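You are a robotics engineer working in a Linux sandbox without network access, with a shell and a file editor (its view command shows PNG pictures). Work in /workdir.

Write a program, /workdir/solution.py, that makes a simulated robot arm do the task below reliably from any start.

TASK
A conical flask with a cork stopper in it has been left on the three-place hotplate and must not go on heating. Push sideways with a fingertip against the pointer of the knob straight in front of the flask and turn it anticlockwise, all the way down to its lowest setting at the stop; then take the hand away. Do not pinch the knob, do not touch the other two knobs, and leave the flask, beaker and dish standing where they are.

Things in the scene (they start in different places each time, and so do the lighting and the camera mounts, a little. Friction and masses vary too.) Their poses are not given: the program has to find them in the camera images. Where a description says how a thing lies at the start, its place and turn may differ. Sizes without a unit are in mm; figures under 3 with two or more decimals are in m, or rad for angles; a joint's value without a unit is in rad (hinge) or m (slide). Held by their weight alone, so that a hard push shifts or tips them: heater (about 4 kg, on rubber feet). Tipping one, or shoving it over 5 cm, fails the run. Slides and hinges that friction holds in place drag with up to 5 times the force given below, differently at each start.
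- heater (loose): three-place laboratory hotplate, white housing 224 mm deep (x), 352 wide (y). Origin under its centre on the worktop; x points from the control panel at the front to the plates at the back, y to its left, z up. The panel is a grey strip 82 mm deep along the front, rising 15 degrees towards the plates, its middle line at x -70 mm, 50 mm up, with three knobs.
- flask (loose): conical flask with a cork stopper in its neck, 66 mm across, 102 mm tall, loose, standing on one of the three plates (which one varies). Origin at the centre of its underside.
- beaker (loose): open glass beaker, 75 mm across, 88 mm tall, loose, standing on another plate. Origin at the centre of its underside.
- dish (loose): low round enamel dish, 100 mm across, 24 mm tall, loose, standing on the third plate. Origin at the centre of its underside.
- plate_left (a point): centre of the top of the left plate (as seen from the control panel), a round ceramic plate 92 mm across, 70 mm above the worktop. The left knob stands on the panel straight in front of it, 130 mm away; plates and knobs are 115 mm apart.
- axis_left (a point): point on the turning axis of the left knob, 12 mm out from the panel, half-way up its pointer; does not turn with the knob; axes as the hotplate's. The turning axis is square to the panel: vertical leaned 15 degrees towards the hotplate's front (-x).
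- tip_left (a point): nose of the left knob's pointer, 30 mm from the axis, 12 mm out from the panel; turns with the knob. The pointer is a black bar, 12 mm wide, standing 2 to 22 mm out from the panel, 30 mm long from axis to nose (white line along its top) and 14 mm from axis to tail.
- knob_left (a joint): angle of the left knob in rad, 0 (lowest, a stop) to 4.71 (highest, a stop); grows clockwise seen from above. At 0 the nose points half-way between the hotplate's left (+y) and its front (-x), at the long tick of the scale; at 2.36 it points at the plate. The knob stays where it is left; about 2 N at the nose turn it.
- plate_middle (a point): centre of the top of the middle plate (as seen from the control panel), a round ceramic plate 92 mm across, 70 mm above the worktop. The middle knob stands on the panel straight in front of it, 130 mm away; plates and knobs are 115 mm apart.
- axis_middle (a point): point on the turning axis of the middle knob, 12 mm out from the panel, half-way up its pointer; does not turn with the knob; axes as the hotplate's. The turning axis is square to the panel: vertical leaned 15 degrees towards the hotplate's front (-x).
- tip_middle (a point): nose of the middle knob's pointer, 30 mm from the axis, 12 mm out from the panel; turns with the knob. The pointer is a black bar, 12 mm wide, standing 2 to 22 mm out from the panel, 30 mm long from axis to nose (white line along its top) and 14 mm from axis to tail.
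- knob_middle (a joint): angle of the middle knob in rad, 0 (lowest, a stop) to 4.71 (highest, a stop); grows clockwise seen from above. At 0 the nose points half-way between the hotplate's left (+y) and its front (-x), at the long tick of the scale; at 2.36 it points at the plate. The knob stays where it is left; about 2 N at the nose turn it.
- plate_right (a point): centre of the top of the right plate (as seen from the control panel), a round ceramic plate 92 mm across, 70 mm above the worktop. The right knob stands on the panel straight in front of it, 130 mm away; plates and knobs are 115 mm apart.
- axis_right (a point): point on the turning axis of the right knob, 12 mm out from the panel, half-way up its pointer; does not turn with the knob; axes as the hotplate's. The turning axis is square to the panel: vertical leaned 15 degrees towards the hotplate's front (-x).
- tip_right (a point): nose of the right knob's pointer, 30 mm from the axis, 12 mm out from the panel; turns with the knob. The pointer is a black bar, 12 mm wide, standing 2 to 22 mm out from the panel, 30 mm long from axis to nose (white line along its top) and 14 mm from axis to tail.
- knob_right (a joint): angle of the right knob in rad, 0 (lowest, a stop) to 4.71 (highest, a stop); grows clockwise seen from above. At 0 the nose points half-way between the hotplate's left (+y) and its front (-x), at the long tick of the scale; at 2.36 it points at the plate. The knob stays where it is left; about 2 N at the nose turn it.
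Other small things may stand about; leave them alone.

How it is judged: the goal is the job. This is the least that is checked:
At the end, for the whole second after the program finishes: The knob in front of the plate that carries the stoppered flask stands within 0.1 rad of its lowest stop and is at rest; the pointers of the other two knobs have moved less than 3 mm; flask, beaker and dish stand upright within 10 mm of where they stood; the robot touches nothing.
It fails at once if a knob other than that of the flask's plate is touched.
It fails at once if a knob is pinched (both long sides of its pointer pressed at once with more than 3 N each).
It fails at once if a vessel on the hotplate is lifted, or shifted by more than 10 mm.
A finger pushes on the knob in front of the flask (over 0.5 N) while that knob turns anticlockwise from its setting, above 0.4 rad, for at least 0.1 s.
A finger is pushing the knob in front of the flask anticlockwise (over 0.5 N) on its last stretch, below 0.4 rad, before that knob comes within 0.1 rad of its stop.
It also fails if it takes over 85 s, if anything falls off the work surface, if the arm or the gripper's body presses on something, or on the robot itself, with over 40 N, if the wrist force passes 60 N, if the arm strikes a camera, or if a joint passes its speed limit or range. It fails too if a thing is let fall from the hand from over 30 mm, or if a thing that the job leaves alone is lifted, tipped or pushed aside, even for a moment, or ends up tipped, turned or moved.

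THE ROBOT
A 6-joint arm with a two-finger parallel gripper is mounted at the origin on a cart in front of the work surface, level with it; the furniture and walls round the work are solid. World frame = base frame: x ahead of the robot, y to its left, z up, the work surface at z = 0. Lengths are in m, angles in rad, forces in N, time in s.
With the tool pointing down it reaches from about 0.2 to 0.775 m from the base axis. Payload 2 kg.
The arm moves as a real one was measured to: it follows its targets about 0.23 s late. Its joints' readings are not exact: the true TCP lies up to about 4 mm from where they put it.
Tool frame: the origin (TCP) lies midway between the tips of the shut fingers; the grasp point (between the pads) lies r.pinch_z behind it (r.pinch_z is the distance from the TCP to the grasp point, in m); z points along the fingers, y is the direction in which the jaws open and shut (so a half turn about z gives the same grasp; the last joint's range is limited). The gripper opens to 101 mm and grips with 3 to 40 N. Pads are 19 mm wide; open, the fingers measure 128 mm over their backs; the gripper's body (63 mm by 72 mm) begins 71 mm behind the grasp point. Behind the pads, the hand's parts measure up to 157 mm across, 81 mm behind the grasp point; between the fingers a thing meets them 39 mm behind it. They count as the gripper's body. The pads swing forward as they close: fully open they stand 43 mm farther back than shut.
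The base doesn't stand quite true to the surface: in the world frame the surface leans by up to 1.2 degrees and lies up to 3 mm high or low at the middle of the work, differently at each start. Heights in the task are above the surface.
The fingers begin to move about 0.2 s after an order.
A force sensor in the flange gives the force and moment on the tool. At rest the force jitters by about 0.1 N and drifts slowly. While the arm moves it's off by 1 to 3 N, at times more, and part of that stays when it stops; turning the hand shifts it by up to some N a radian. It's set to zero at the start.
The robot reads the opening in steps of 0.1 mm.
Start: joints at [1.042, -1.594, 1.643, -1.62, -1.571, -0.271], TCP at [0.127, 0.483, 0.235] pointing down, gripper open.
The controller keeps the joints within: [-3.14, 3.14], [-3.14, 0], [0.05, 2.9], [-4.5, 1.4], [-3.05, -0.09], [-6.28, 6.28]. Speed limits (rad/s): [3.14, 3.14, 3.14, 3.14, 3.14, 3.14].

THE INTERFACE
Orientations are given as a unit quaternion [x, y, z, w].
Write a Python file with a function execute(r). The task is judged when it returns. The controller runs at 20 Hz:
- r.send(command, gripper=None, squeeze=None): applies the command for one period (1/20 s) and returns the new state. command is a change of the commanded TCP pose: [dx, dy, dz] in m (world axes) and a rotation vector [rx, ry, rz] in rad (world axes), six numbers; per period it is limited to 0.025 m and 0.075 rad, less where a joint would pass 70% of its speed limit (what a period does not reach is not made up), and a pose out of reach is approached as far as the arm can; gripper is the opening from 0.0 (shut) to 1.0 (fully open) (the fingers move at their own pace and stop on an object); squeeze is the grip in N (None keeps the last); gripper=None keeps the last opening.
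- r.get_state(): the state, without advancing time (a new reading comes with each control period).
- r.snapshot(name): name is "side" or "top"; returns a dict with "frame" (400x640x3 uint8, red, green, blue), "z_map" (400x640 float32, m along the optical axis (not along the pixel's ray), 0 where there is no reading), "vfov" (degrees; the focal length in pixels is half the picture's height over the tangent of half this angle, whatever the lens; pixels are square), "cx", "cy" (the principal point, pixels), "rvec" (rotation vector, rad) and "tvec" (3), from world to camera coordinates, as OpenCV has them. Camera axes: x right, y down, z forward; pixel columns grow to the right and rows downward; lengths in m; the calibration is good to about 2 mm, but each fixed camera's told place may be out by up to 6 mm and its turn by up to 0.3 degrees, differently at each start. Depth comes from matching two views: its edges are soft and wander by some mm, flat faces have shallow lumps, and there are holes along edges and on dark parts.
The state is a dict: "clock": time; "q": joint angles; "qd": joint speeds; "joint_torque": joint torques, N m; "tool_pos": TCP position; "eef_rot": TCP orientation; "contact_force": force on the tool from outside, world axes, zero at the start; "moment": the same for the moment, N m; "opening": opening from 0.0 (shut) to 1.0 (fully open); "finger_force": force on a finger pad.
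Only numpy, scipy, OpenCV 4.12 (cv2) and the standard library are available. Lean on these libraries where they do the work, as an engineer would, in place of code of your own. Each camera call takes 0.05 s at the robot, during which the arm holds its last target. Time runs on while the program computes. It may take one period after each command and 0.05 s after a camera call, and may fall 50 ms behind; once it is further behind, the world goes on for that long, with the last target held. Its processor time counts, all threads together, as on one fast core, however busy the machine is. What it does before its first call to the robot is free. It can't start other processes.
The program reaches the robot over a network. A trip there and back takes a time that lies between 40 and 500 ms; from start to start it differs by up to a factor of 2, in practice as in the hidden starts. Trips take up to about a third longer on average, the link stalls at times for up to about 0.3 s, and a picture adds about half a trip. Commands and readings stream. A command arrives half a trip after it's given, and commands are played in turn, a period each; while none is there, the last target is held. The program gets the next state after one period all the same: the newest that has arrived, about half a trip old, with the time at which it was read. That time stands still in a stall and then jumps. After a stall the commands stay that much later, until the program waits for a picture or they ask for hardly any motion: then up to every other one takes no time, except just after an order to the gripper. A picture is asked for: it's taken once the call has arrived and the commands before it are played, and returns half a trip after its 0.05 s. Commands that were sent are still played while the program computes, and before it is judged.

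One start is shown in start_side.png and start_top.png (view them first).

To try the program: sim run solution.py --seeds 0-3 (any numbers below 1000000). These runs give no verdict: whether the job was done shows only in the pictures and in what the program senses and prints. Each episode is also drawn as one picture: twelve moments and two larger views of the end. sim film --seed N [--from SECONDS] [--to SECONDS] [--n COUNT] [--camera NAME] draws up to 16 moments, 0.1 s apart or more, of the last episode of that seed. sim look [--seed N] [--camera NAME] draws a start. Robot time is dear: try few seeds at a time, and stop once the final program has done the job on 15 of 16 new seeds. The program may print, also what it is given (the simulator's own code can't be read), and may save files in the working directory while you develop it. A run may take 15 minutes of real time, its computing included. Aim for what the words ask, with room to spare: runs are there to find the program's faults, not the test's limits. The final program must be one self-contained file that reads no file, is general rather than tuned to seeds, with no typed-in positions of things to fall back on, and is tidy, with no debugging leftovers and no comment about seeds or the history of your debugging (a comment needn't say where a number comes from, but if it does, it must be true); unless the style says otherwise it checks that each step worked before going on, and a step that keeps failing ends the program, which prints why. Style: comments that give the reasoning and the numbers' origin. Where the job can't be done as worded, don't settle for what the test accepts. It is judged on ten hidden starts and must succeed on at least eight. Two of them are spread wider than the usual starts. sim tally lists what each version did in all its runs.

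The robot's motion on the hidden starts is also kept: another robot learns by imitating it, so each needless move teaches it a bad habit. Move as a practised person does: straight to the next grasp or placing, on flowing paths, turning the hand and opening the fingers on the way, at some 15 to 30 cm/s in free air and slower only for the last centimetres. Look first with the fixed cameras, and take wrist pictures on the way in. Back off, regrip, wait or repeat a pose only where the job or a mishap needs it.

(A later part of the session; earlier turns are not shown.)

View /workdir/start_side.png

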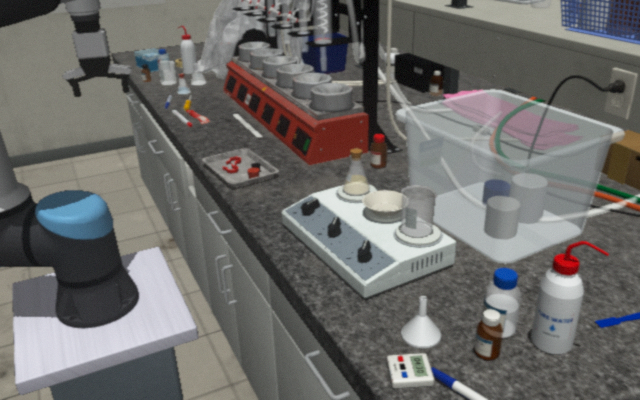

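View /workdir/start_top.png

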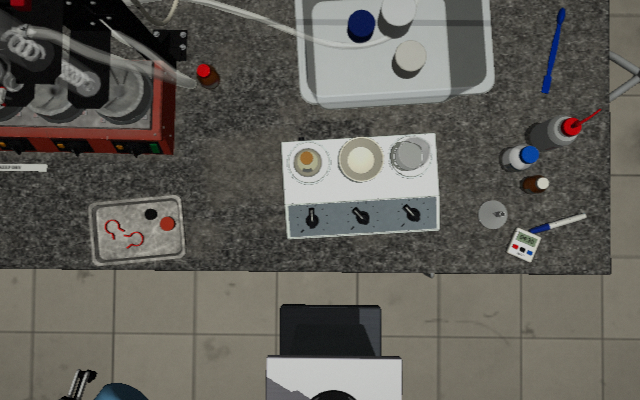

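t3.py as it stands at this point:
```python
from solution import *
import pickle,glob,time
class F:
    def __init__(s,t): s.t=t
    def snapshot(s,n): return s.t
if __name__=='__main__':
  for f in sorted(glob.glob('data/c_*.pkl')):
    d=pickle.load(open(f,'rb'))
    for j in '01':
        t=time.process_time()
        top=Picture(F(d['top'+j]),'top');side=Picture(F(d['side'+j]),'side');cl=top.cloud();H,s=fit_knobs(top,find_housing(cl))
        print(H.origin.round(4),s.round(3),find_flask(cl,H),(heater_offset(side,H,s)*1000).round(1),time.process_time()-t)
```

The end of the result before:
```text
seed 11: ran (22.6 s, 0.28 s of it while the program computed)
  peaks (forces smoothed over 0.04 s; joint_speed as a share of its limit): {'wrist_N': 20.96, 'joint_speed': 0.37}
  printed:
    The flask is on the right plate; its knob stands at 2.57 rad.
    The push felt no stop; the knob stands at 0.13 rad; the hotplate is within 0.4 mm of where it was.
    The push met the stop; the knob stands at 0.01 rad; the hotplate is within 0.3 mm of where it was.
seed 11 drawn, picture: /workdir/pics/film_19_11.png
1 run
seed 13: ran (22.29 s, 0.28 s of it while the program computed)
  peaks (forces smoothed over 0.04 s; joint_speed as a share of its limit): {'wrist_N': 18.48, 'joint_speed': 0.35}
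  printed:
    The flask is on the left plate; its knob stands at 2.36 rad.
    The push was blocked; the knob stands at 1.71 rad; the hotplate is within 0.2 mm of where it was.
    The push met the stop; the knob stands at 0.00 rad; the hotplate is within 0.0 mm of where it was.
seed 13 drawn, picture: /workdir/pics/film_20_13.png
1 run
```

```bash
cd /workdir; cat solution.py | sed -n '1,75p;215,470p'; awk 'length>115' solution.py
```

```text
"""Turn the hotplate's knob in front of the stoppered flask down to its stop, with a fingertip.

1. The top camera finds the hotplate, the flask's plate and the knobs' settings.
2. The shut hand flies to just above that knob. Cameras and arm may disagree by half a
   pointer's length, so one side picture there shows where the fingertips really are.
3. The fingertips sink beside the pointer and carry it round; the last few millimetres
   are slow and end when the wrist feels the stop.
4. The hand leaves, and the top camera checks the knob.

Lengths are in m, angles in rad, forces in N, times in s.
"""
import cv2
import numpy as np
from scipy.optimize import least_squares
from scipy.spatial.transform import Rotation

# ---- The hotplate, from the task's description ----
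HOUSING = (0.224, 0.352)
PANEL_MIDDLE_X, PANEL_MIDDLE_Z = -0.070, 0.050
PANEL_DEPTH = 0.082
PANEL_SLOPE = np.radians(15)
DECK_Z = PANEL_MIDDLE_Z + PANEL_DEPTH / 2 * np.sin(PANEL_SLOPE)  # flat top behind the panel
PLATE_X, PLATE_Z = PANEL_MIDDLE_X + 0.130, 0.070
PLACE_Y = (0.115, 0.0, -0.115)
PLACE_NAMES = ("left", "middle", "right")
FLASK_HEIGHT = 0.102
NOSE, TAIL, POINTER_HALF_WIDTH = 0.030, 0.014, 0.006
POINTER_BOTTOM, POINTER_TOP = 0.002, 0.022
BEARING_AT_STOP = np.radians(135)  # of the nose, anticlockwise from the hotplate's x
ALL_SETTINGS = np.linspace(0, 4.71, 40)  # from stop to stop, in steps of under two pixels at the nose

# ---- Measured in pictures ----
SKIRT_RADIUS, SKIRT_HEIGHT = 0.015, 0.008  # the disc under each pointer
TIP_HALF_X, TIP_HALF_Y = 0.0095, 0.0125  # the shut fingertips make a block of 19 by 25 mm
# Box-like stretches of the hand (fingertips, black guard, grey housing): half sizes in x and y,
# and from where to where behind the TCP.
HAND_BLOCKS = ((TIP_HALF_X, TIP_HALF_Y, 0.008, 0.026), (0.014, 0.032, 0.110, 0.128), (0.018, 0.035, 0.140, 0.175))
KNOB_SHADE, SHADOW_SHADE = 0.14, 0.6  # as shares of the panel's grey
LENS = {"top": (0.6, 1.2), "side": (1.3, 1.8)}  # blur in pixels; shade of the white line
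REACH = 10  # pixels searched round an expected place: over 2 cm, against a camera's 13 mm of error

# By touch, the knob is on average this much farther from the side camera, relative to the
# fingertips, than its depth map says. About 2 mm of scatter remain.
DEPTH_BIAS = 0.0035

# ---- The push ----
PERIOD = 0.05
HEIGHT_AT_STOP = 0.011  # of the tips over the panel: above the skirt, half-way up the pointer
OVERLAP_AT_STOP = 0.009  # of the pushing face inside the nose's corner; 16 mm lie outside it
FACE_TILT = np.radians(12)  # the face's outer end leads, so it bears on the nose: the longest lever
# Per radian the tips slide this far outwards and downwards. Friction then helps the turn and
# presses the hotplate on its feet, instead of jamming the one and lifting the other.
SLIDE = 0.002
START_GAP = 0.28  # the tips come down 8 mm behind the nose
HOVER = 0.035  # lift for the side picture: 25 mm or more above the pointer's top
TRAVEL_SPEED = 0.30
TURN_RATE = 1.2  # 80% of what the controller takes
# The stop is sought from 5 mm before to 7 mm past where it should be. The arm (about 7 N/mm as
# measured) runs on for up to a second after a touch, so the nose creeps at 2.5 mm/s there.
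SLOW_ZONE, OVERRUN = 0.18, 0.24
CREEP_RATE = 0.085
# The pad's reading, about half the push, is steady to 0.1 N while the knob creeps; the wrist's
# shifts by several N as the hand turns, and serves only as a guard.
PAD_TOUCH, STOP_RISE = 0.3, 0.8
FORCE_LIMIT = 30.0  # above the stiffest knob (10 N) with friction and that shift; half the wrist's limit
DONE_SETTING = 0.07  # the picture reads a setting to about 0.03, and 0.1 is allowed
ATTEMPTS = 3


class Failure(Exception):
    """A step did not work; the message says why."""


# ---------------------------------------------------------------- geometry

        fine = np.rint(((pixels - self.corner + 0.5) * self.FINE - 0.5) * 16).astype(np.int32)
        first = 0
        for corners, shade in solids:
            cv2.fillConvexPoly(canvas, cv2.convexHull(fine[first:first + len(corners)]), shade, shift=4)
            first += len(corners)
        canvas = cv2.resize(canvas, tuple(self.size), interpolation=cv2.INTER_AREA)
        return cv2.GaussianBlur(canvas, (0, 0), self.picture.blur)


def fit(residuals, steps, **options):
    """Least squares from zero. Drawings change in small jumps, so differences use wide steps."""
    def jacobian(x):
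        return np.column_stack([(residuals(x + d) - residuals(x - d)) / (2 * d.sum())
                                for d in np.diag(steps)])
    return least_squares(residuals, np.zeros(len(steps)), jacobian, x_scale=steps,
                         max_nfev=8, ftol=1e-3, **options).x


def require_likeness(likeness, least, what):
    """Good fits correlate with the picture at over 0.9; from the top, a pointer 0.3 rad out gives 0.8."""
    if not likeness > least:
        raise Failure(f"cannot make out {what} (likeness {likeness:.2f})")


class KnobView:
    """One knob in one picture. Shades above a shadow's are cut off, so only black counts."""

    def __init__(self, picture, panel):
        self.window = Window(picture, panel(grid((-NOSE, NOSE), (-NOSE, NOSE), (0, POINTER_TOP))), 5)
        self.solids = knob_solids(picture.line_shade)
        beside = panel(grid(np.linspace(-0.025, 0.025, 9), (-0.045, -0.04, -0.035, 0.035, 0.04, 0.045), (0,)))
        shades = picture.grey[self.window.area] / np.median(picture.sample(picture.grey, beside))
        # The dark worktop beyond the panel's edges must not pass for a knob.
        on_panel = [(grid((-0.038, 0.06), (-0.052, 0.052), (0,)), 1.0)]
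        self.weight = self.window.draw(panel, on_panel, 0.0)
        seen = np.maximum(SHADOW_SHADE - shades, 0) * self.weight
        # How black a knob looks depends on the light: scale it to the drawing's black.
        self.seen = seen * (SHADOW_SHADE - KNOB_SHADE) / max(np.percentile(seen, 97), 0.05)

    def drawn(self, panel, setting):
        shades = self.window.draw(pointer_frame(panel, setting), self.solids, 1.0)
        return np.maximum(SHADOW_SHADE - shades, 0) * self.weight

    def residuals(self, panel, setting):
        return (self.drawn(panel, setting) - self.seen).ravel()

    def likeness(self, panel, setting):
        return np.corrcoef(self.drawn(panel, setting).ravel(), self.seen.ravel())[0, 1]

    def search(self, panel, settings):
        """The best match among these settings and nearby pixels: (setting, shift in pixels)."""
        padded = np.pad(self.seen, REACH)
        matches = []
        for setting in settings:
            scores = cv2.matchTemplate(padded, self.drawn(panel, setting), cv2.TM_CCORR_NORMED)
            _, score, _, at = cv2.minMaxLoc(scores)
            matches.append((score, setting, at))
        _, setting, at = max(matches)
        return setting, np.array(at) - REACH


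def find_worktop(cloud):
    """The worktop as a frame: it lies near z = 0, but leans a little."""
    near = cloud[(np.abs(cloud[:, 2]) < 0.025) & (cloud[:, 0] > 0.25)
                 & (np.hypot(cloud[:, 0], cloud[:, 1]) < 0.8)][::5]
    design = np.c_[near[:, :2], np.ones(len(near))]
    a, b, c = least_squares(lambda k: design @ k - near[:, 2], np.zeros(3), lambda k: design,
                            loss="cauchy", f_scale=0.004).x
    return Frame((0, 0, c), Rotation.from_rotvec([b, -a, 0]))


def find_housing(cloud):
    """Rough pose of the hotplate: its height profile, matched to a height map of the reach."""
    worktop = find_worktop(cloud)
    points = worktop.local(cloud)
    cell, corner, shape = 0.005, np.array([0.1, -0.65]), (170, 260)
    cells = np.rint((points[:, :2] - corner) / cell).astype(int)
    inside = ((cells >= 0) & (cells < shape)).all(1)
    index = np.ravel_multi_index(cells[inside].T, shape)
    # Heights are cut off at the deck, so that the vessels drop out of the match.
    total, count = (cv2.blur(np.bincount(index, w, np.prod(shape)).reshape(shape).astype(np.float32), (3, 3))
                    for w in (points[inside, 2].clip(0, DECK_Z), None))
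    heights = total / np.maximum(count, 1e-3)
    half = 44  # cells: holds the housing at any turn
    gx, gy = np.mgrid[-half:half + 1, -half:half + 1] * cell
    matches = []
    for yaw in np.radians(np.arange(-88, 89, 4)):  # any turn with the panel towards the robot
        x, y = np.cos(yaw) * gx + np.sin(yaw) * gy, np.cos(yaw) * gy - np.sin(yaw) * gx
        outside = np.maximum(np.abs(x) - HOUSING[0] / 2, np.abs(y) - HOUSING[1] / 2)
        profile = np.minimum(PANEL_MIDDLE_Z + (x - PANEL_MIDDLE_X) * np.tan(PANEL_SLOPE), DECK_Z)
        mask = (outside < 0.025).astype(np.float32)  # with a rim of bare worktop
        misfit = cv2.matchTemplate(heights, (profile * (outside < 0)).astype(np.float32),
                                   cv2.TM_SQDIFF, mask=mask)
        least, _, (j, i), _ = cv2.minMaxLoc(misfit)
        matches.append((least / mask.sum(), yaw, i, j))
    _, yaw, i, j = min(matches)
    return worktop * Frame((*(corner + cell * np.array([i + half, j + half])), 0), about_z(yaw))


def fit_knobs(top, heater):
    """Refine the hotplate's pose on its three knobs, and read their settings."""
    def moved(x):
        return heater * Frame((x[0], x[1], 0), about_z(x[2]))

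    def residuals(x):
        return np.concatenate([view.residuals(panel_frame(moved(x), k), settings[k] + x[3 + k])
                               for k, view in enumerate(views)])

    # The pointers are thin, so the fine fit must start within a pixel: first the row of knobs
    # is laid on the three that a search finds, twice over, as each search centres the next.
    for _ in range(2):
        panels = [panel_frame(heater, k) for k in range(3)]
        settings, shifts = zip(*(KnobView(top, panel).search(panel, ALL_SETTINGS) for panel in panels))
        errors = heater.rotation.inv().apply([top.across(p.origin, s) for p, s in zip(panels, shifts)])
        yaw = (errors[2, 0] - errors[0, 0]) / (PLACE_Y[0] - PLACE_Y[2])
        heater = moved([errors[:, 0].mean(), errors[:, 1].mean() - yaw * PANEL_MIDDLE_X, yaw])
    views = [KnobView(top, panel_frame(heater, k)) for k in range(3)]
    x = fit(residuals, [0.0007, 0.0007, 0.006, 0.04, 0.04, 0.04])  # each a third of a pixel or so
    heater, settings = moved(x), settings + x[3:]
    likeness = min(view.likeness(panel_frame(heater, k), settings[k]) for k, view in enumerate(views))
    require_likeness(likeness, 0.85, "the three knobs in the top picture")
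    return heater, settings


def read_knob(top, panel):
    """One knob again, in case the hotplate has slid: (its panel frame, its setting)."""
    setting, pixels = KnobView(top, panel).search(panel, ALL_SETTINGS)
    panel = panel.shifted(top.across(panel.origin, pixels))
    view = KnobView(top, panel)
    x = fit(lambda x: view.residuals(panel.shifted([x[0], x[1], 0]), setting + x[2]), [0.0007, 0.0007, 0.04])
    panel, setting = panel.shifted([x[0], x[1], 0]), setting + x[2]
    require_likeness(view.likeness(panel, setting), 0.85, "the knob in the top picture")
    return panel, setting


def find_flask(cloud, heater):
    """The flask's place: only its stopper stands high over a plate's centre; the others are open."""
    points = heater.local(cloud)
    heights = []
    for y in PLACE_Y:
        central = points[np.hypot(points[:, 0] - PLATE_X, points[:, 1] - y) < 0.018, 2]
        heights.append(np.percentile(central, 70) - PLATE_Z if len(central) else 0.0)
    tall = np.flatnonzero(np.array(heights) > FLASK_HEIGHT / 2)
    if len(tall) != 1:
        raise Failure(f"cannot tell the flask: heights over the plates are {np.round(heights, 3)}")
    return tall[0]


def heater_offset(side, heater, settings):
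    """How far from the top camera's hotplate the side camera sees it."""
    def residuals(pixels):
        trial = heater.shifted(offset + side.across(middle, pixels))
        return np.concatenate([view.residuals(panel_frame(trial, k), settings[k])
                               for k, view in enumerate(views)])

    middle = panel_frame(heater, 1).origin
    shifts = [KnobView(side, panel_frame(heater, k)).search(panel_frame(heater, k), [settings[k]])[1]
              for k in range(3)]
    offset = side.across(middle, np.median(shifts, axis=0))
    # Flat and well lit: the panel between the knobs and the deck before the plates.
    between = np.linspace(0.04, 0.075, 12)
    flats = np.vstack([panel_frame(heater, 1)(grid(np.linspace(-0.025, 0.035, 20), np.r_[between, -between], (0,))),
                       heater(grid(np.linspace(-0.025, 0, 8), np.linspace(-0.16, 0.16, 60), (DECK_Z,)))])
    for _ in range(2):
        views = [KnobView(side, panel_frame(heater.shifted(offset), k)) for k in range(3)]
        offset = offset + side.across(middle, fit(residuals, [0.4, 0.4], loss="cauchy", f_scale=0.15))
        offset = offset + side.along(middle, flats + offset)
    likeness = np.median([view.likeness(panel_frame(heater.shifted(offset), k), settings[k])
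                          for k, view in enumerate(views)])
    require_likeness(likeness, 0.75, "the knobs in the side picture")
    return offset


def hand_offset(side, empty, tool):
    """How far from the arm's own reading the side camera sees the fingertips.

    The hand is drawn over `empty`, the same camera's picture from before the hand came.
    """
    camera = tool.local(side.pose.origin)
    solids = hand_solids(camera)
    window = Window(side, tool(np.vstack([corners for corners, _ in solids])), REACH + 3)
    seen, behind = side.grey[window.area], empty.grey[window.area]

    def cover(pixels, parts=solids):
        return window.draw(tool.shifted(side.across(tool.origin, pixels)), parts, (1, 0, 0))

    def predicted(pixels):
        shares = cover(pixels)
        return (shares[..., 0] * behind + shares[..., 1:] @ shades)[judged]

    # Roughly: the hand's black parts lie where the picture has changed and is now black.
    evidence = np.minimum(np.abs(seen - behind), 40) - np.minimum(seen - np.percentile(seen, 2), 40)
    scores = cv2.matchTemplate(evidence.astype(np.float32),
                               cover((0, 0))[REACH:-REACH, REACH:-REACH, 1], cv2.TM_CCORR)
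    pixels = np.array(cv2.minMaxLoc(scores)[3], float) - REACH

    # Finely, on and near the fingers, with the shades they have in this light.
    # The robust loss (in grey levels) discounts their shadows.
    for _ in range(2):
        shares = cover(pixels)
        shades = [np.median(seen[shares[..., k] > 0.7 * shares[..., k].max()]) for k in (1, 2)]
        judged = cv2.erode(cover(pixels, solids[:-1])[..., 0], np.ones((9, 9))) < 0.5
        pixels += fit(lambda x: predicted(pixels + x) - seen[judged], [0.4, 0.4], loss="cauchy", f_scale=15)
    require_likeness(np.corrcoef(predicted(pixels), seen[judged])[0, 1], 0.75, "the hand in the side picture")
    offset = side.across(tool.origin, pixels)

    # Depth is soft at edges, so it is read on the middle of the faces that look at the camera.
    facing = camera / np.linalg.norm(camera)
    faces = []
    for half_x, half_y, near, far in HAND_BLOCKS:
        backs = -np.linspace(near, far, 10)
        spread = np.linspace(-0.6, 0.6, 10)
        if abs(facing[0]) > 0.3:
            faces.append(grid((np.sign(facing[0]) * half_x,), spread * half_y, backs))
        if abs(facing[1]) > 0.3:
            faces.append(grid(spread * half_x, (np.sign(facing[1]) * half_y,), backs))
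    for _ in range(2):
        offset = offset + side.along(tool.origin, tool(np.vstack(faces)) + offset)
    return offset


def survey(robot):
    """First look: the flask's place, its knob's panel frame and setting as the top camera has
    them, that frame's offset as the side camera has it, and the side picture."""
    top, side = Picture(robot, "top"), Picture(robot, "side")
    cloud = top.cloud()
    heater, settings = fit_knobs(top, find_housing(cloud))
    place = find_flask(cloud, heater)
    return place, panel_frame(heater, place), settings[place], heater_offset(side, heater, settings), side


def sight_fingertips(arm, empty, side_offset):
    """The knob's offset, from where the top camera has it to where the arm will find it."""
    side = Picture(arm.robot, "side")
    tool = arm.read_pose()
    # Knob and hand are seen by one camera, so its errors and the arm's drop out.
    offset = side_offset - hand_offset(side, empty, tool)
    # Along the sight line that is good to 2 mm and the top camera to 4 mm: weights 4 to 1.
    line = side.sight_line(tool.origin)
    along = offset @ line
    return offset + line * (0.8 * (along + DEPTH_BIAS) - along)


def persist(look):
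    """Noise differs from picture to picture, so a look that fails is taken again."""
    for _ in range(ATTEMPTS - 1):
        try:
            return look()
        except Failure as why:
            print(f"Looking again: {why}.")
    return look()


# ---------------------------------------------------------------- motion

def ease(u):
    flats = np.vstack([panel_frame(heater, 1)(grid(np.linspace(-0.025, 0.035, 20), np.r_[between, -between], (0,))),
```

```bash
cd /workdir; python3 - <<'E'
s=open('solution.py').read()
s=s.replace("end when the wrist feels the stop","end when the finger's pad feels the stop")
s=s.replace("25 mm or more above the pointer's top","the tips are then some 25 mm above the pointer's top")
s=s.replace("    # Along the sight line that is good to 2 mm and the top camera to 4 mm: weights 4 to 1.","    # Along the sight line this is good to about 2 mm, the top camera to about 4: weights 4 to 1.")
s=s.replace('''    flats = np.vstack([panel_frame(heater, 1)(grid(np.linspace(-0.025, 0.035, 20), np.r_[between, -between], (0,))),
                       heater(grid(np.linspace(-0.025, 0, 8), np.linspace(-0.16, 0.16, 60), (DECK_Z,)))])
''','''    on_panel = grid(np.linspace(-0.025, 0.035, 20), np.r_[between, -between], (0,))
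    on_deck = grid(np.linspace(-0.025, 0, 8), np.linspace(-0.16, 0.16, 60), (DECK_Z,))
    flats = np.vstack([panel_frame(heater, 1)(on_panel), heater(on_deck)])
''')
s=s.replace("HAND_BLOCKS = ((TIP_HALF_X, TIP_HALF_Y, 0.008, 0.026), (0.014, 0.032, 0.110, 0.128), (0.018, 0.035, 0.140, 0.175))","HAND_BLOCKS = ((TIP_HALF_X, TIP_HALF_Y, 0.008, 0.026),\n               (0.014, 0.032, 0.110, 0.128),\n               (0.018, 0.035, 0.140, 0.175))")
open('solution.py','w').write(s)
E
sim run solution.py --seeds 100-107
```

```text
seed 100: ran (14.93 s, 0.29 s of it while the program computed)
  peaks (forces smoothed over 0.04 s; joint_speed as a share of its limit): {'wrist_N': 15.26, 'joint_speed': 0.37}
  printed:
    The flask is on the middle plate; its knob stands at 2.28 rad.
    The push met the stop; the knob stands at 0.02 rad; the hotplate is within 0.3 mm of where it was.
seed 101: ran (14.82 s, 0.3 s of it while the program computed)
  peaks (forces smoothed over 0.04 s; joint_speed as a share of its limit): {'wrist_N': 18.39, 'joint_speed': 0.36}
  printed:
    The flask is on the right plate; its knob stands at 1.75 rad.
    The push met the stop; the knob stands at -0.01 rad; the hotplate is within 0.4 mm of where it was.
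seed 102: ran (15.96 s, 0.3 s of it while the program computed)
  peaks (forces smoothed over 0.04 s; joint_speed as a share of its limit): {'wrist_N': 18.91, 'joint_speed': 0.36}
  printed:
    The flask is on the middle plate; its knob stands at 2.23 rad.
    The push met the stop; the knob stands at 0.03 rad; the hotplate is within 0.2 mm of where it was.
seed 103: ran (16.41 s, 0.31 s of it while the program computed)
  peaks (forces smoothed over 0.04 s; joint_speed as a share of its limit): {'wrist_N': 10.33, 'joint_speed': 0.35}
  printed:
    The flask is on the left plate; its knob stands at 2.51 rad.
    The push met the stop; the knob stands at 0.00 rad; the hotplate is within 0.3 mm of where it was.
seed 104: ran (15.57 s, 0.24 s of it while the program computed)
  peaks (forces smoothed over 0.04 s; joint_speed as a share of its limit): {'wrist_N': 15.53, 'joint_speed': 0.37}
  printed:
    The flask is on the middle plate; its knob stands at 2.36 rad.
    The push met the stop; the knob stands at -0.01 rad; the hotplate is within 0.1 mm of where it was.
seed 105: ran (15.89 s, 0.28 s of it while the program computed)
  peaks (forces smoothed over 0.04 s; joint_speed as a share of its limit): {'wrist_N': 13.49, 'joint_speed': 0.37}
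  printed:
    The flask is on the right plate; its knob stands at 2.33 rad.
    The push met the stop; the knob stands at 0.01 rad; the hotplate is within 0.1 mm of where it was.
seed 106: ran (14.0 s, 0.29 s of it while the program computed)
  peaks (forces smoothed over 0.04 s; joint_speed as a share of its limit): {'wrist_N': 13.94, 'joint_speed': 0.36}
  printed:
    The flask is on the middle plate; its knob stands at 1.98 rad.
    The push met the stop; the knob stands at -0.02 rad; the hotplate is within 0.2 mm of where it was.
seed 107: ran (14.0 s, 0.28 s of it while the program computed)
  peaks (forces smoothed over 0.04 s; joint_speed as a share of its limit): {'wrist_N': 11.55, 'joint_speed': 0.39}
  printed:
    The flask is on the left plate; its knob stands at 1.72 rad.
    The push met the stop; the knob stands at 0.01 rad; the hotplate is within 0.2 mm of where it was.
seed 100 drawn, picture: /workdir/pics/film_28_100.png
seed 101 drawn, picture: /workdir/pics/film_28_101.png
seed 102 drawn, picture: /workdir/pics/film_28_102.png
seed 103 drawn, picture: /workdir/pics/film_28_103.png
seed 104 drawn, picture: /workdir/pics/film_28_104.png
seed 105 drawn, picture: /workdir/pics/film_28_105.png
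seed 106 drawn, picture: /workdir/pics/film_28_106.png
seed 107 drawn, picture: /workdir/pics/film_28_107.png
8 run
```

```bash
cd /workdir; sim run solution.py --seeds 108-115 | grep -v drawn; sim tally | tail -4
python3 - <<'E'
import cv2,glob,numpy as np,subprocess,re
tiles=[]
for sd in range(100,116):
    f=glob.glob(f'pics/film_*_{sd}.png')[0]; im=cv2.imread(f); end=im[675:,:600]
    o=subprocess.run(['sim','look','--seed',str(sd),'--camera','top'],capture_output=True,text=True).stdout
    st=cv2.imread(re.search(r'/workdir\S+png',o).group(0))
    a=cv2.resize(st[90:290,170:500],(330,200)); b=cv2.resize(end[101:326,131:502],(330,200),interpolation=cv2.INTER_AREA)
    t=np.hstack([a,b,np.full((200,6,3),255,np.uint8)]);cv2.putText(t,str(sd),(4,16),0,.55,(0,255,255),2);tiles.append(t)
for j in (0,1): cv2.imwrite(f'v{j+1}.png',cv2.resize(np.vstack([np.hstack(tiles[8*j+i:8*j+i+2]) for i in range(0,8,2)]),None,fx=1.5,fy=1.5,interpolation=cv2.INTER_CUBIC))
E
```

View /workdir/v1.png

View /workdir/v2.png

```text
seed 108: ran (14.54 s, 0.29 s of it while the program computed)
  peaks (forces smoothed over 0.04 s; joint_speed as a share of its limit): {'wrist_N': 16.57, 'joint_speed': 0.36}
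  printed:
    The flask is on the left plate; its knob stands at 2.20 rad.
    The push met the stop; the knob stands at 0.02 rad; the hotplate is within 0.3 mm of where it was.
seed 109: ran (12.82 s, 0.29 s of it while the program computed)
  peaks (forces smoothed over 0.04 s; joint_speed as a share of its limit): {'wrist_N': 15.41, 'joint_speed': 0.34}
  printed:
    The flask is on the left plate; its knob stands at 1.48 rad.
    The push met the stop; the knob stands at -0.00 rad; the hotplate is within 0.0 mm of where it was.
seed 110: ran (13.47 s, 0.28 s of it while the program computed)
  peaks (forces smoothed over 0.04 s; joint_speed as a share of its limit): {'wrist_N': 13.75, 'joint_speed': 0.36}
  printed:
    The flask is on the middle plate; its knob stands at 2.20 rad.
    The push met the stop; the knob stands at 0.01 rad; the hotplate is within 0.1 mm of where it was.
seed 111: ran (14.19 s, 0.29 s of it while the program computed)
  peaks (forces smoothed over 0.04 s; joint_speed as a share of its limit): {'wrist_N': 11.19, 'joint_speed': 0.41}
  printed:
    The flask is on the right plate; its knob stands at 1.41 rad.
    The push met the stop; the knob stands at -0.01 rad; the hotplate is within 0.5 mm of where it was.
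seed 112: ran (15.52 s, 0.28 s of it while the program computed)
  peaks (forces smoothed over 0.04 s; joint_speed as a share of its limit): {'wrist_N': 17.0, 'joint_speed': 0.35}
  printed:
    The flask is on the middle plate; its knob stands at 2.28 rad.
    The push met the stop; the knob stands at 0.01 rad; the hotplate is within 0.0 mm of where it was.
seed 113: ran (16.52 s, 0.29 s of it while the program computed)
  peaks (forces smoothed over 0.04 s; joint_speed as a share of its limit): {'wrist_N': 13.3, 'joint_speed': 0.38}
  printed:
    The flask is on the right plate; its knob stands at 2.47 rad.
    The push met the stop; the knob stands at 0.00 rad; the hotplate is within 0.0 mm of where it was.
seed 114: ran (13.28 s, 0.31 s of it while the program computed)
  peaks (forces smoothed over 0.04 s; joint_speed as a share of its limit): {'wrist_N': 14.95, 'joint_speed': 0.36}
  printed:
    The flask is on the middle plate; its knob stands at 1.82 rad.
    The push met the stop; the knob stands at 0.00 rad; the hotplate is within 0.0 mm of where it was.
seed 115: ran (13.67 s, 0.29 s of it while the program computed)
  peaks (forces smoothed over 0.04 s; joint_speed as a share of its limit): {'wrist_N': 13.72, 'joint_speed': 0.37}
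  printed:
    The flask is on the right plate; its knob stands at 2.14 rad.
    The push met the stop; the knob stands at 0.00 rad; the hotplate is within 0.1 mm of where it was.
8 run
version 5, dev.py: 5 runs, on seeds 10-14; peak wrist force 17 N, highest fall 0 mm, largest shift of a thing to be left alone 0 mm
version 6, devA.py: 1 runs, on seeds 11; peak wrist force 21 N, highest fall 0 mm, largest shift of a thing to be left alone 0 mm
version 7, devB.py: 1 runs, on seeds 13; peak wrist force 18 N, highest fall 0 mm, largest shift of a thing to be left alone 0 mm
version 8, solution.py as it stands: 16 runs, on seeds 100-115; peak wrist force 19 N, highest fall 0 mm, largest shift of a thing to be left alone 0 mm
```

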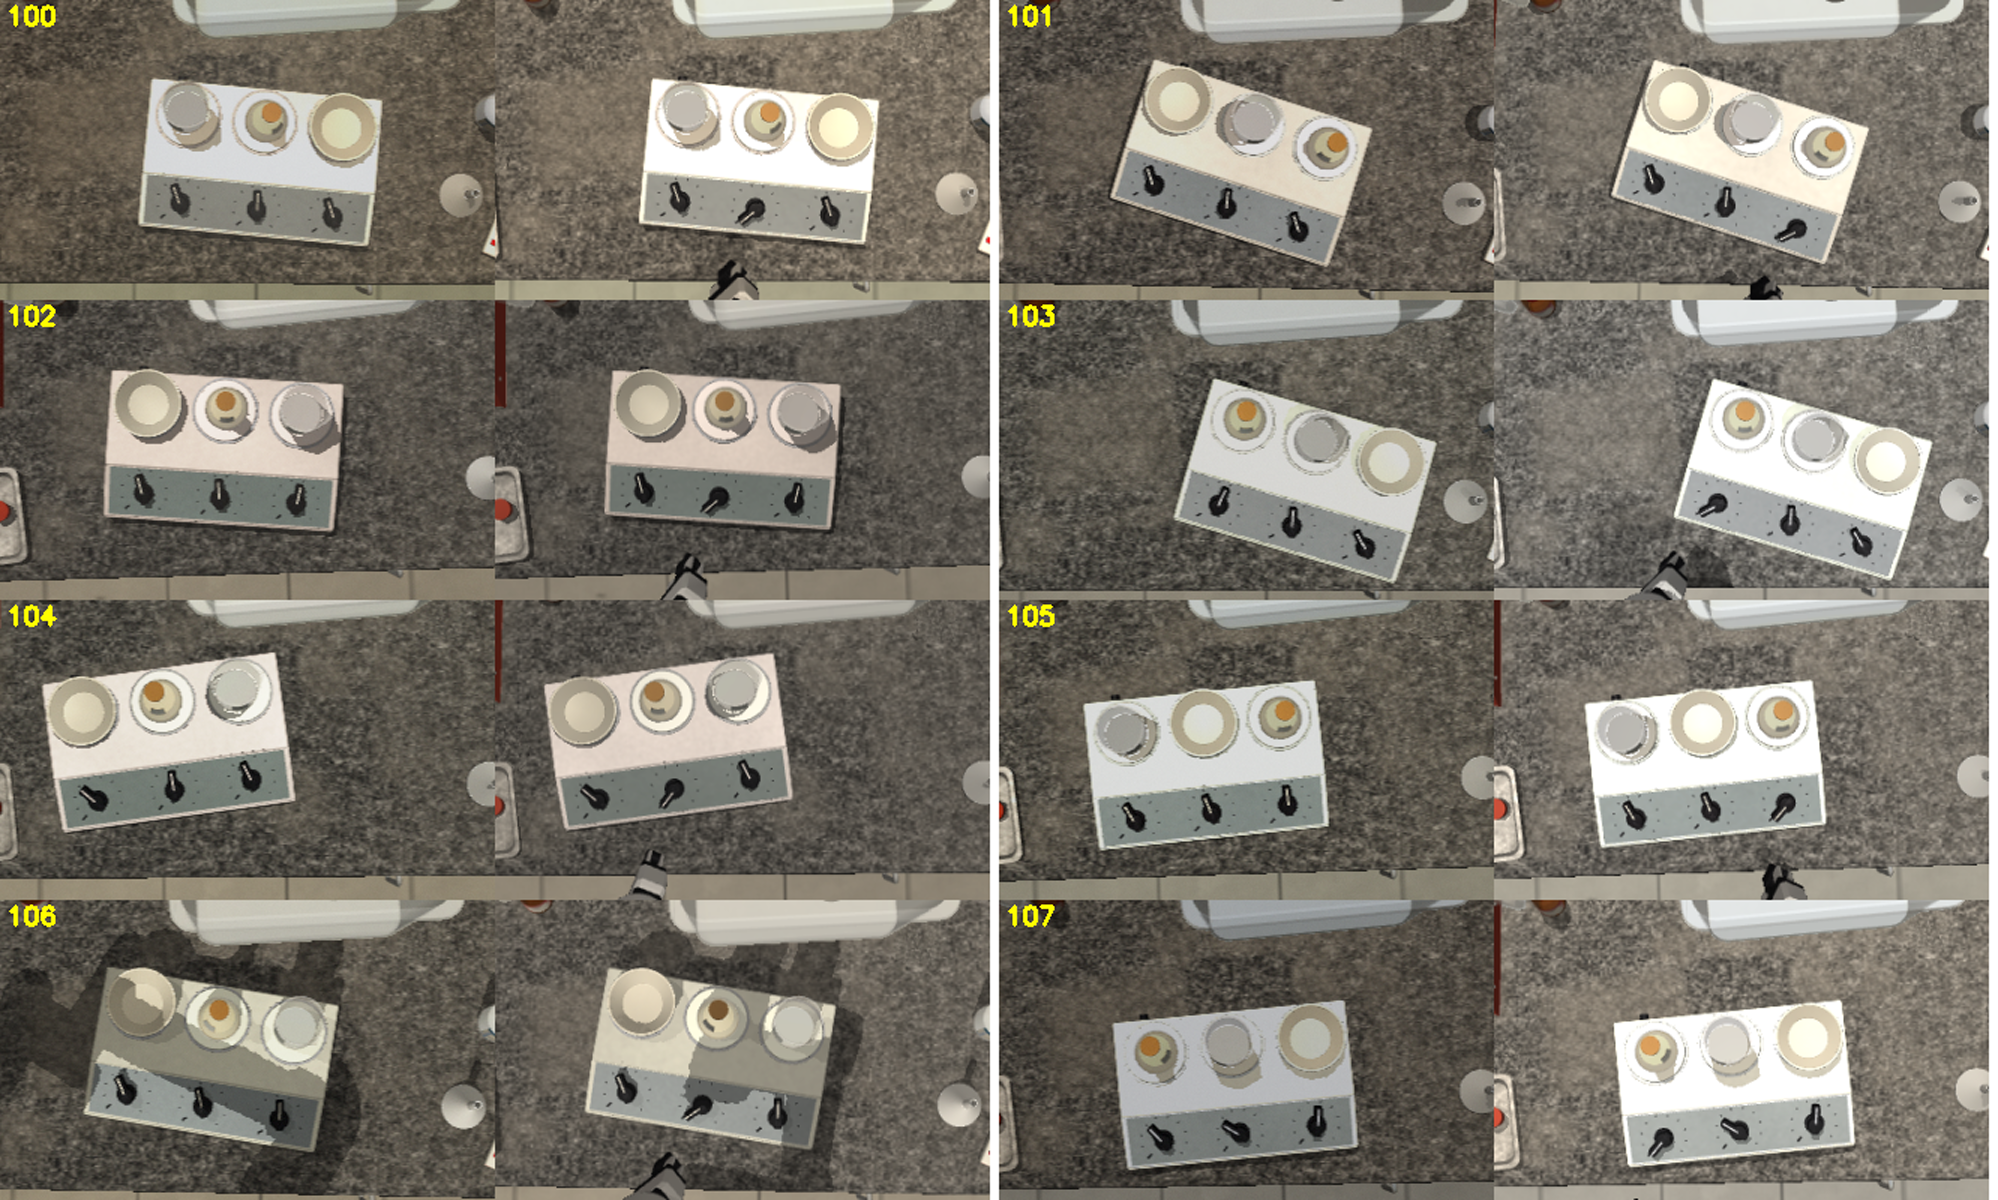

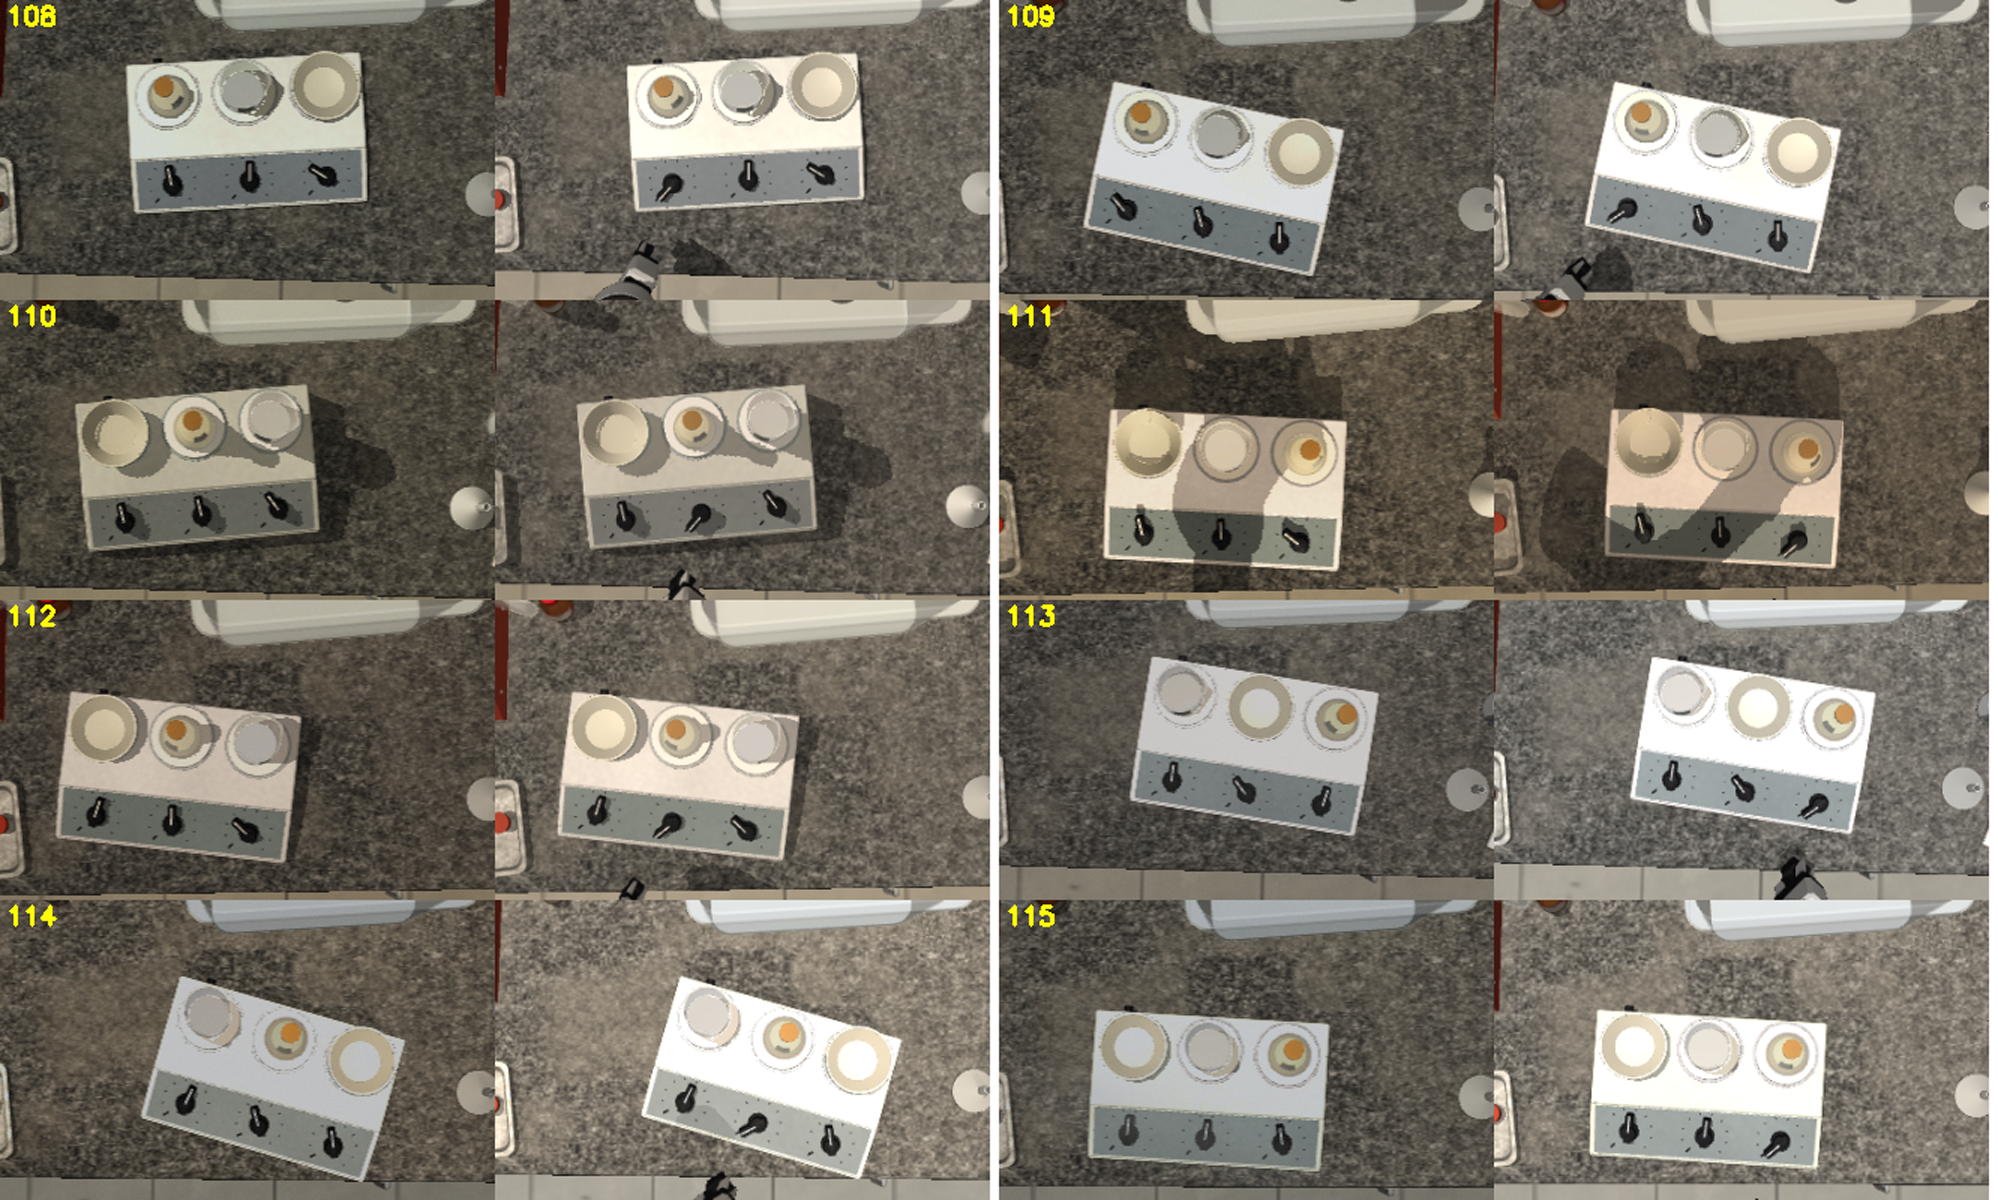

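```bash
cd /workdir; cat > stress2.py <<'E'
from solution import *
from t3 import F
import pickle,glob
rng=np.random.default_rng(1)
D=[pickle.load(open(f,'rb')) for f in sorted(glob.glob('data/c_*.pkl'))]
base=[]
for d in D:
    top=Picture(F(d['top0']),'top');H0=find_housing(top.cloud());H,st=fit_knobs(top,H0);base.append((H0,H,st,heater_offset(Picture(F(d['side0']),'side'),H,st)))
for mode,val in (('shadow',.6),('shadow',.5),('shadow',.4),('glare',30),('glare',60)):
    bad=0;err=[]
    for d,(H0,H,st,so) in zip(D,base):
        for i in range(8):
            ps=[Picture(F(d[n+'0']),n) for n in('top','side')];c=panel_frame(H,rng.integers(3))(np.r_[rng.uniform(-.025,.025,2),0]);a=rng.uniform(0,6.28)
            for p in ps:
                u0,v0=p.project(c);v,u=np.mgrid[:400,:640];m=cv2.GaussianBlur((((u-u0)*np.cos(a)+(v-v0)*np.sin(a))>0).astype(np.float32),(0,0),.7)
                p.grey=(p.grey*(1-m*(1-val)) if mode=='shadow' else p.grey+val).astype(np.float32)
            try:
                H2,s2=fit_knobs(ps[0],H0);o=heater_offset(ps[1],H2,s2);err.append((abs(s2-st).max(),1000*np.linalg.norm(H2.origin+o-H.origin-so)))
            except Failure as w: bad+=1
    print(mode,val,'refused',bad,'of 48; worst accepted error',np.max(err,0).round(2) if err else None)
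E
OMP_NUM_THREADS=1 python3 stress2.py
python3 - <<'E'
import cv2,subprocess,re,numpy as np
for sd in (106,111,115):
    o=subprocess.run(['sim','look','--seed',str(sd),'--camera','top'],capture_output=True,text=True).stdout
    g=cv2.imread(re.search(r'/workdir\S+png',o).group(0),0)
    y,x0,x1={106:(90+135,170+68,170+210),111:(90+152,170+78,170+220),115:(90+157,170+68,170+215)}[sd]
    print(sd,g[y,x0:x1:3])
E
```

```text
shadow 0.6 refused 0 of 48; worst accepted error [0.02 1.56]
shadow 0.5 refused 0 of 48; worst accepted error [0.02 2.34]
shadow 0.4 refused 16 of 48; worst accepted error [0.02 2.45]
glare 30 refused 0 of 48; worst accepted error [0.01 0.23]
glare 60 refused 0 of 48; worst accepted error [0.02 0.62]
106 [151 151 150 148 137  26  33 141 141 147 110 154 154 153 152 154 155 152
 150 149 114   8  77  11   9 147  86  83  84  85  84  79  79  85  82  83
  86  84  83  26  16  72  81  82  84  82  82  81]
111 [131 133 133 131  97  93  26  12  43 132 133  90 131 131  70  69  68  67
  65  68  69  67  51  75  25  67  66  70  68  70  69  70  69 137 140 139
 140  62  23  69  71  71 104 136 140 138 136 138]
115 [117 105 119 117  63  51  50  51  62 120 122 120 120 119 120 124 119 122
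 123 123 122  70  58 113  50  62 124 126 126 127 126 124 126 127 126 113
 124 125 122  31 144  26 118 117 117 116 117 117 146]
```

```bash
cd /workdir; mkdir -p dev_notes; mv an*.py cap*.py dev*.py m.py stress*.py t[0-9].py view*.py vision.py wrap.py v1.png v2.png data old dev_notes/; rm -rf __pycache__; ls; grep -nE "open\(|pickle|seed" solution.py; sim tally | tail -1
```

```text
dev_notes
pics
solution.py
start_side.png
start_top.png
version 8, solution.py as it stands: 16 runs, on seeds 100-115; peak wrist force 19 N, highest fall 0 mm, largest shift of a thing to be left alone 0 mm
```

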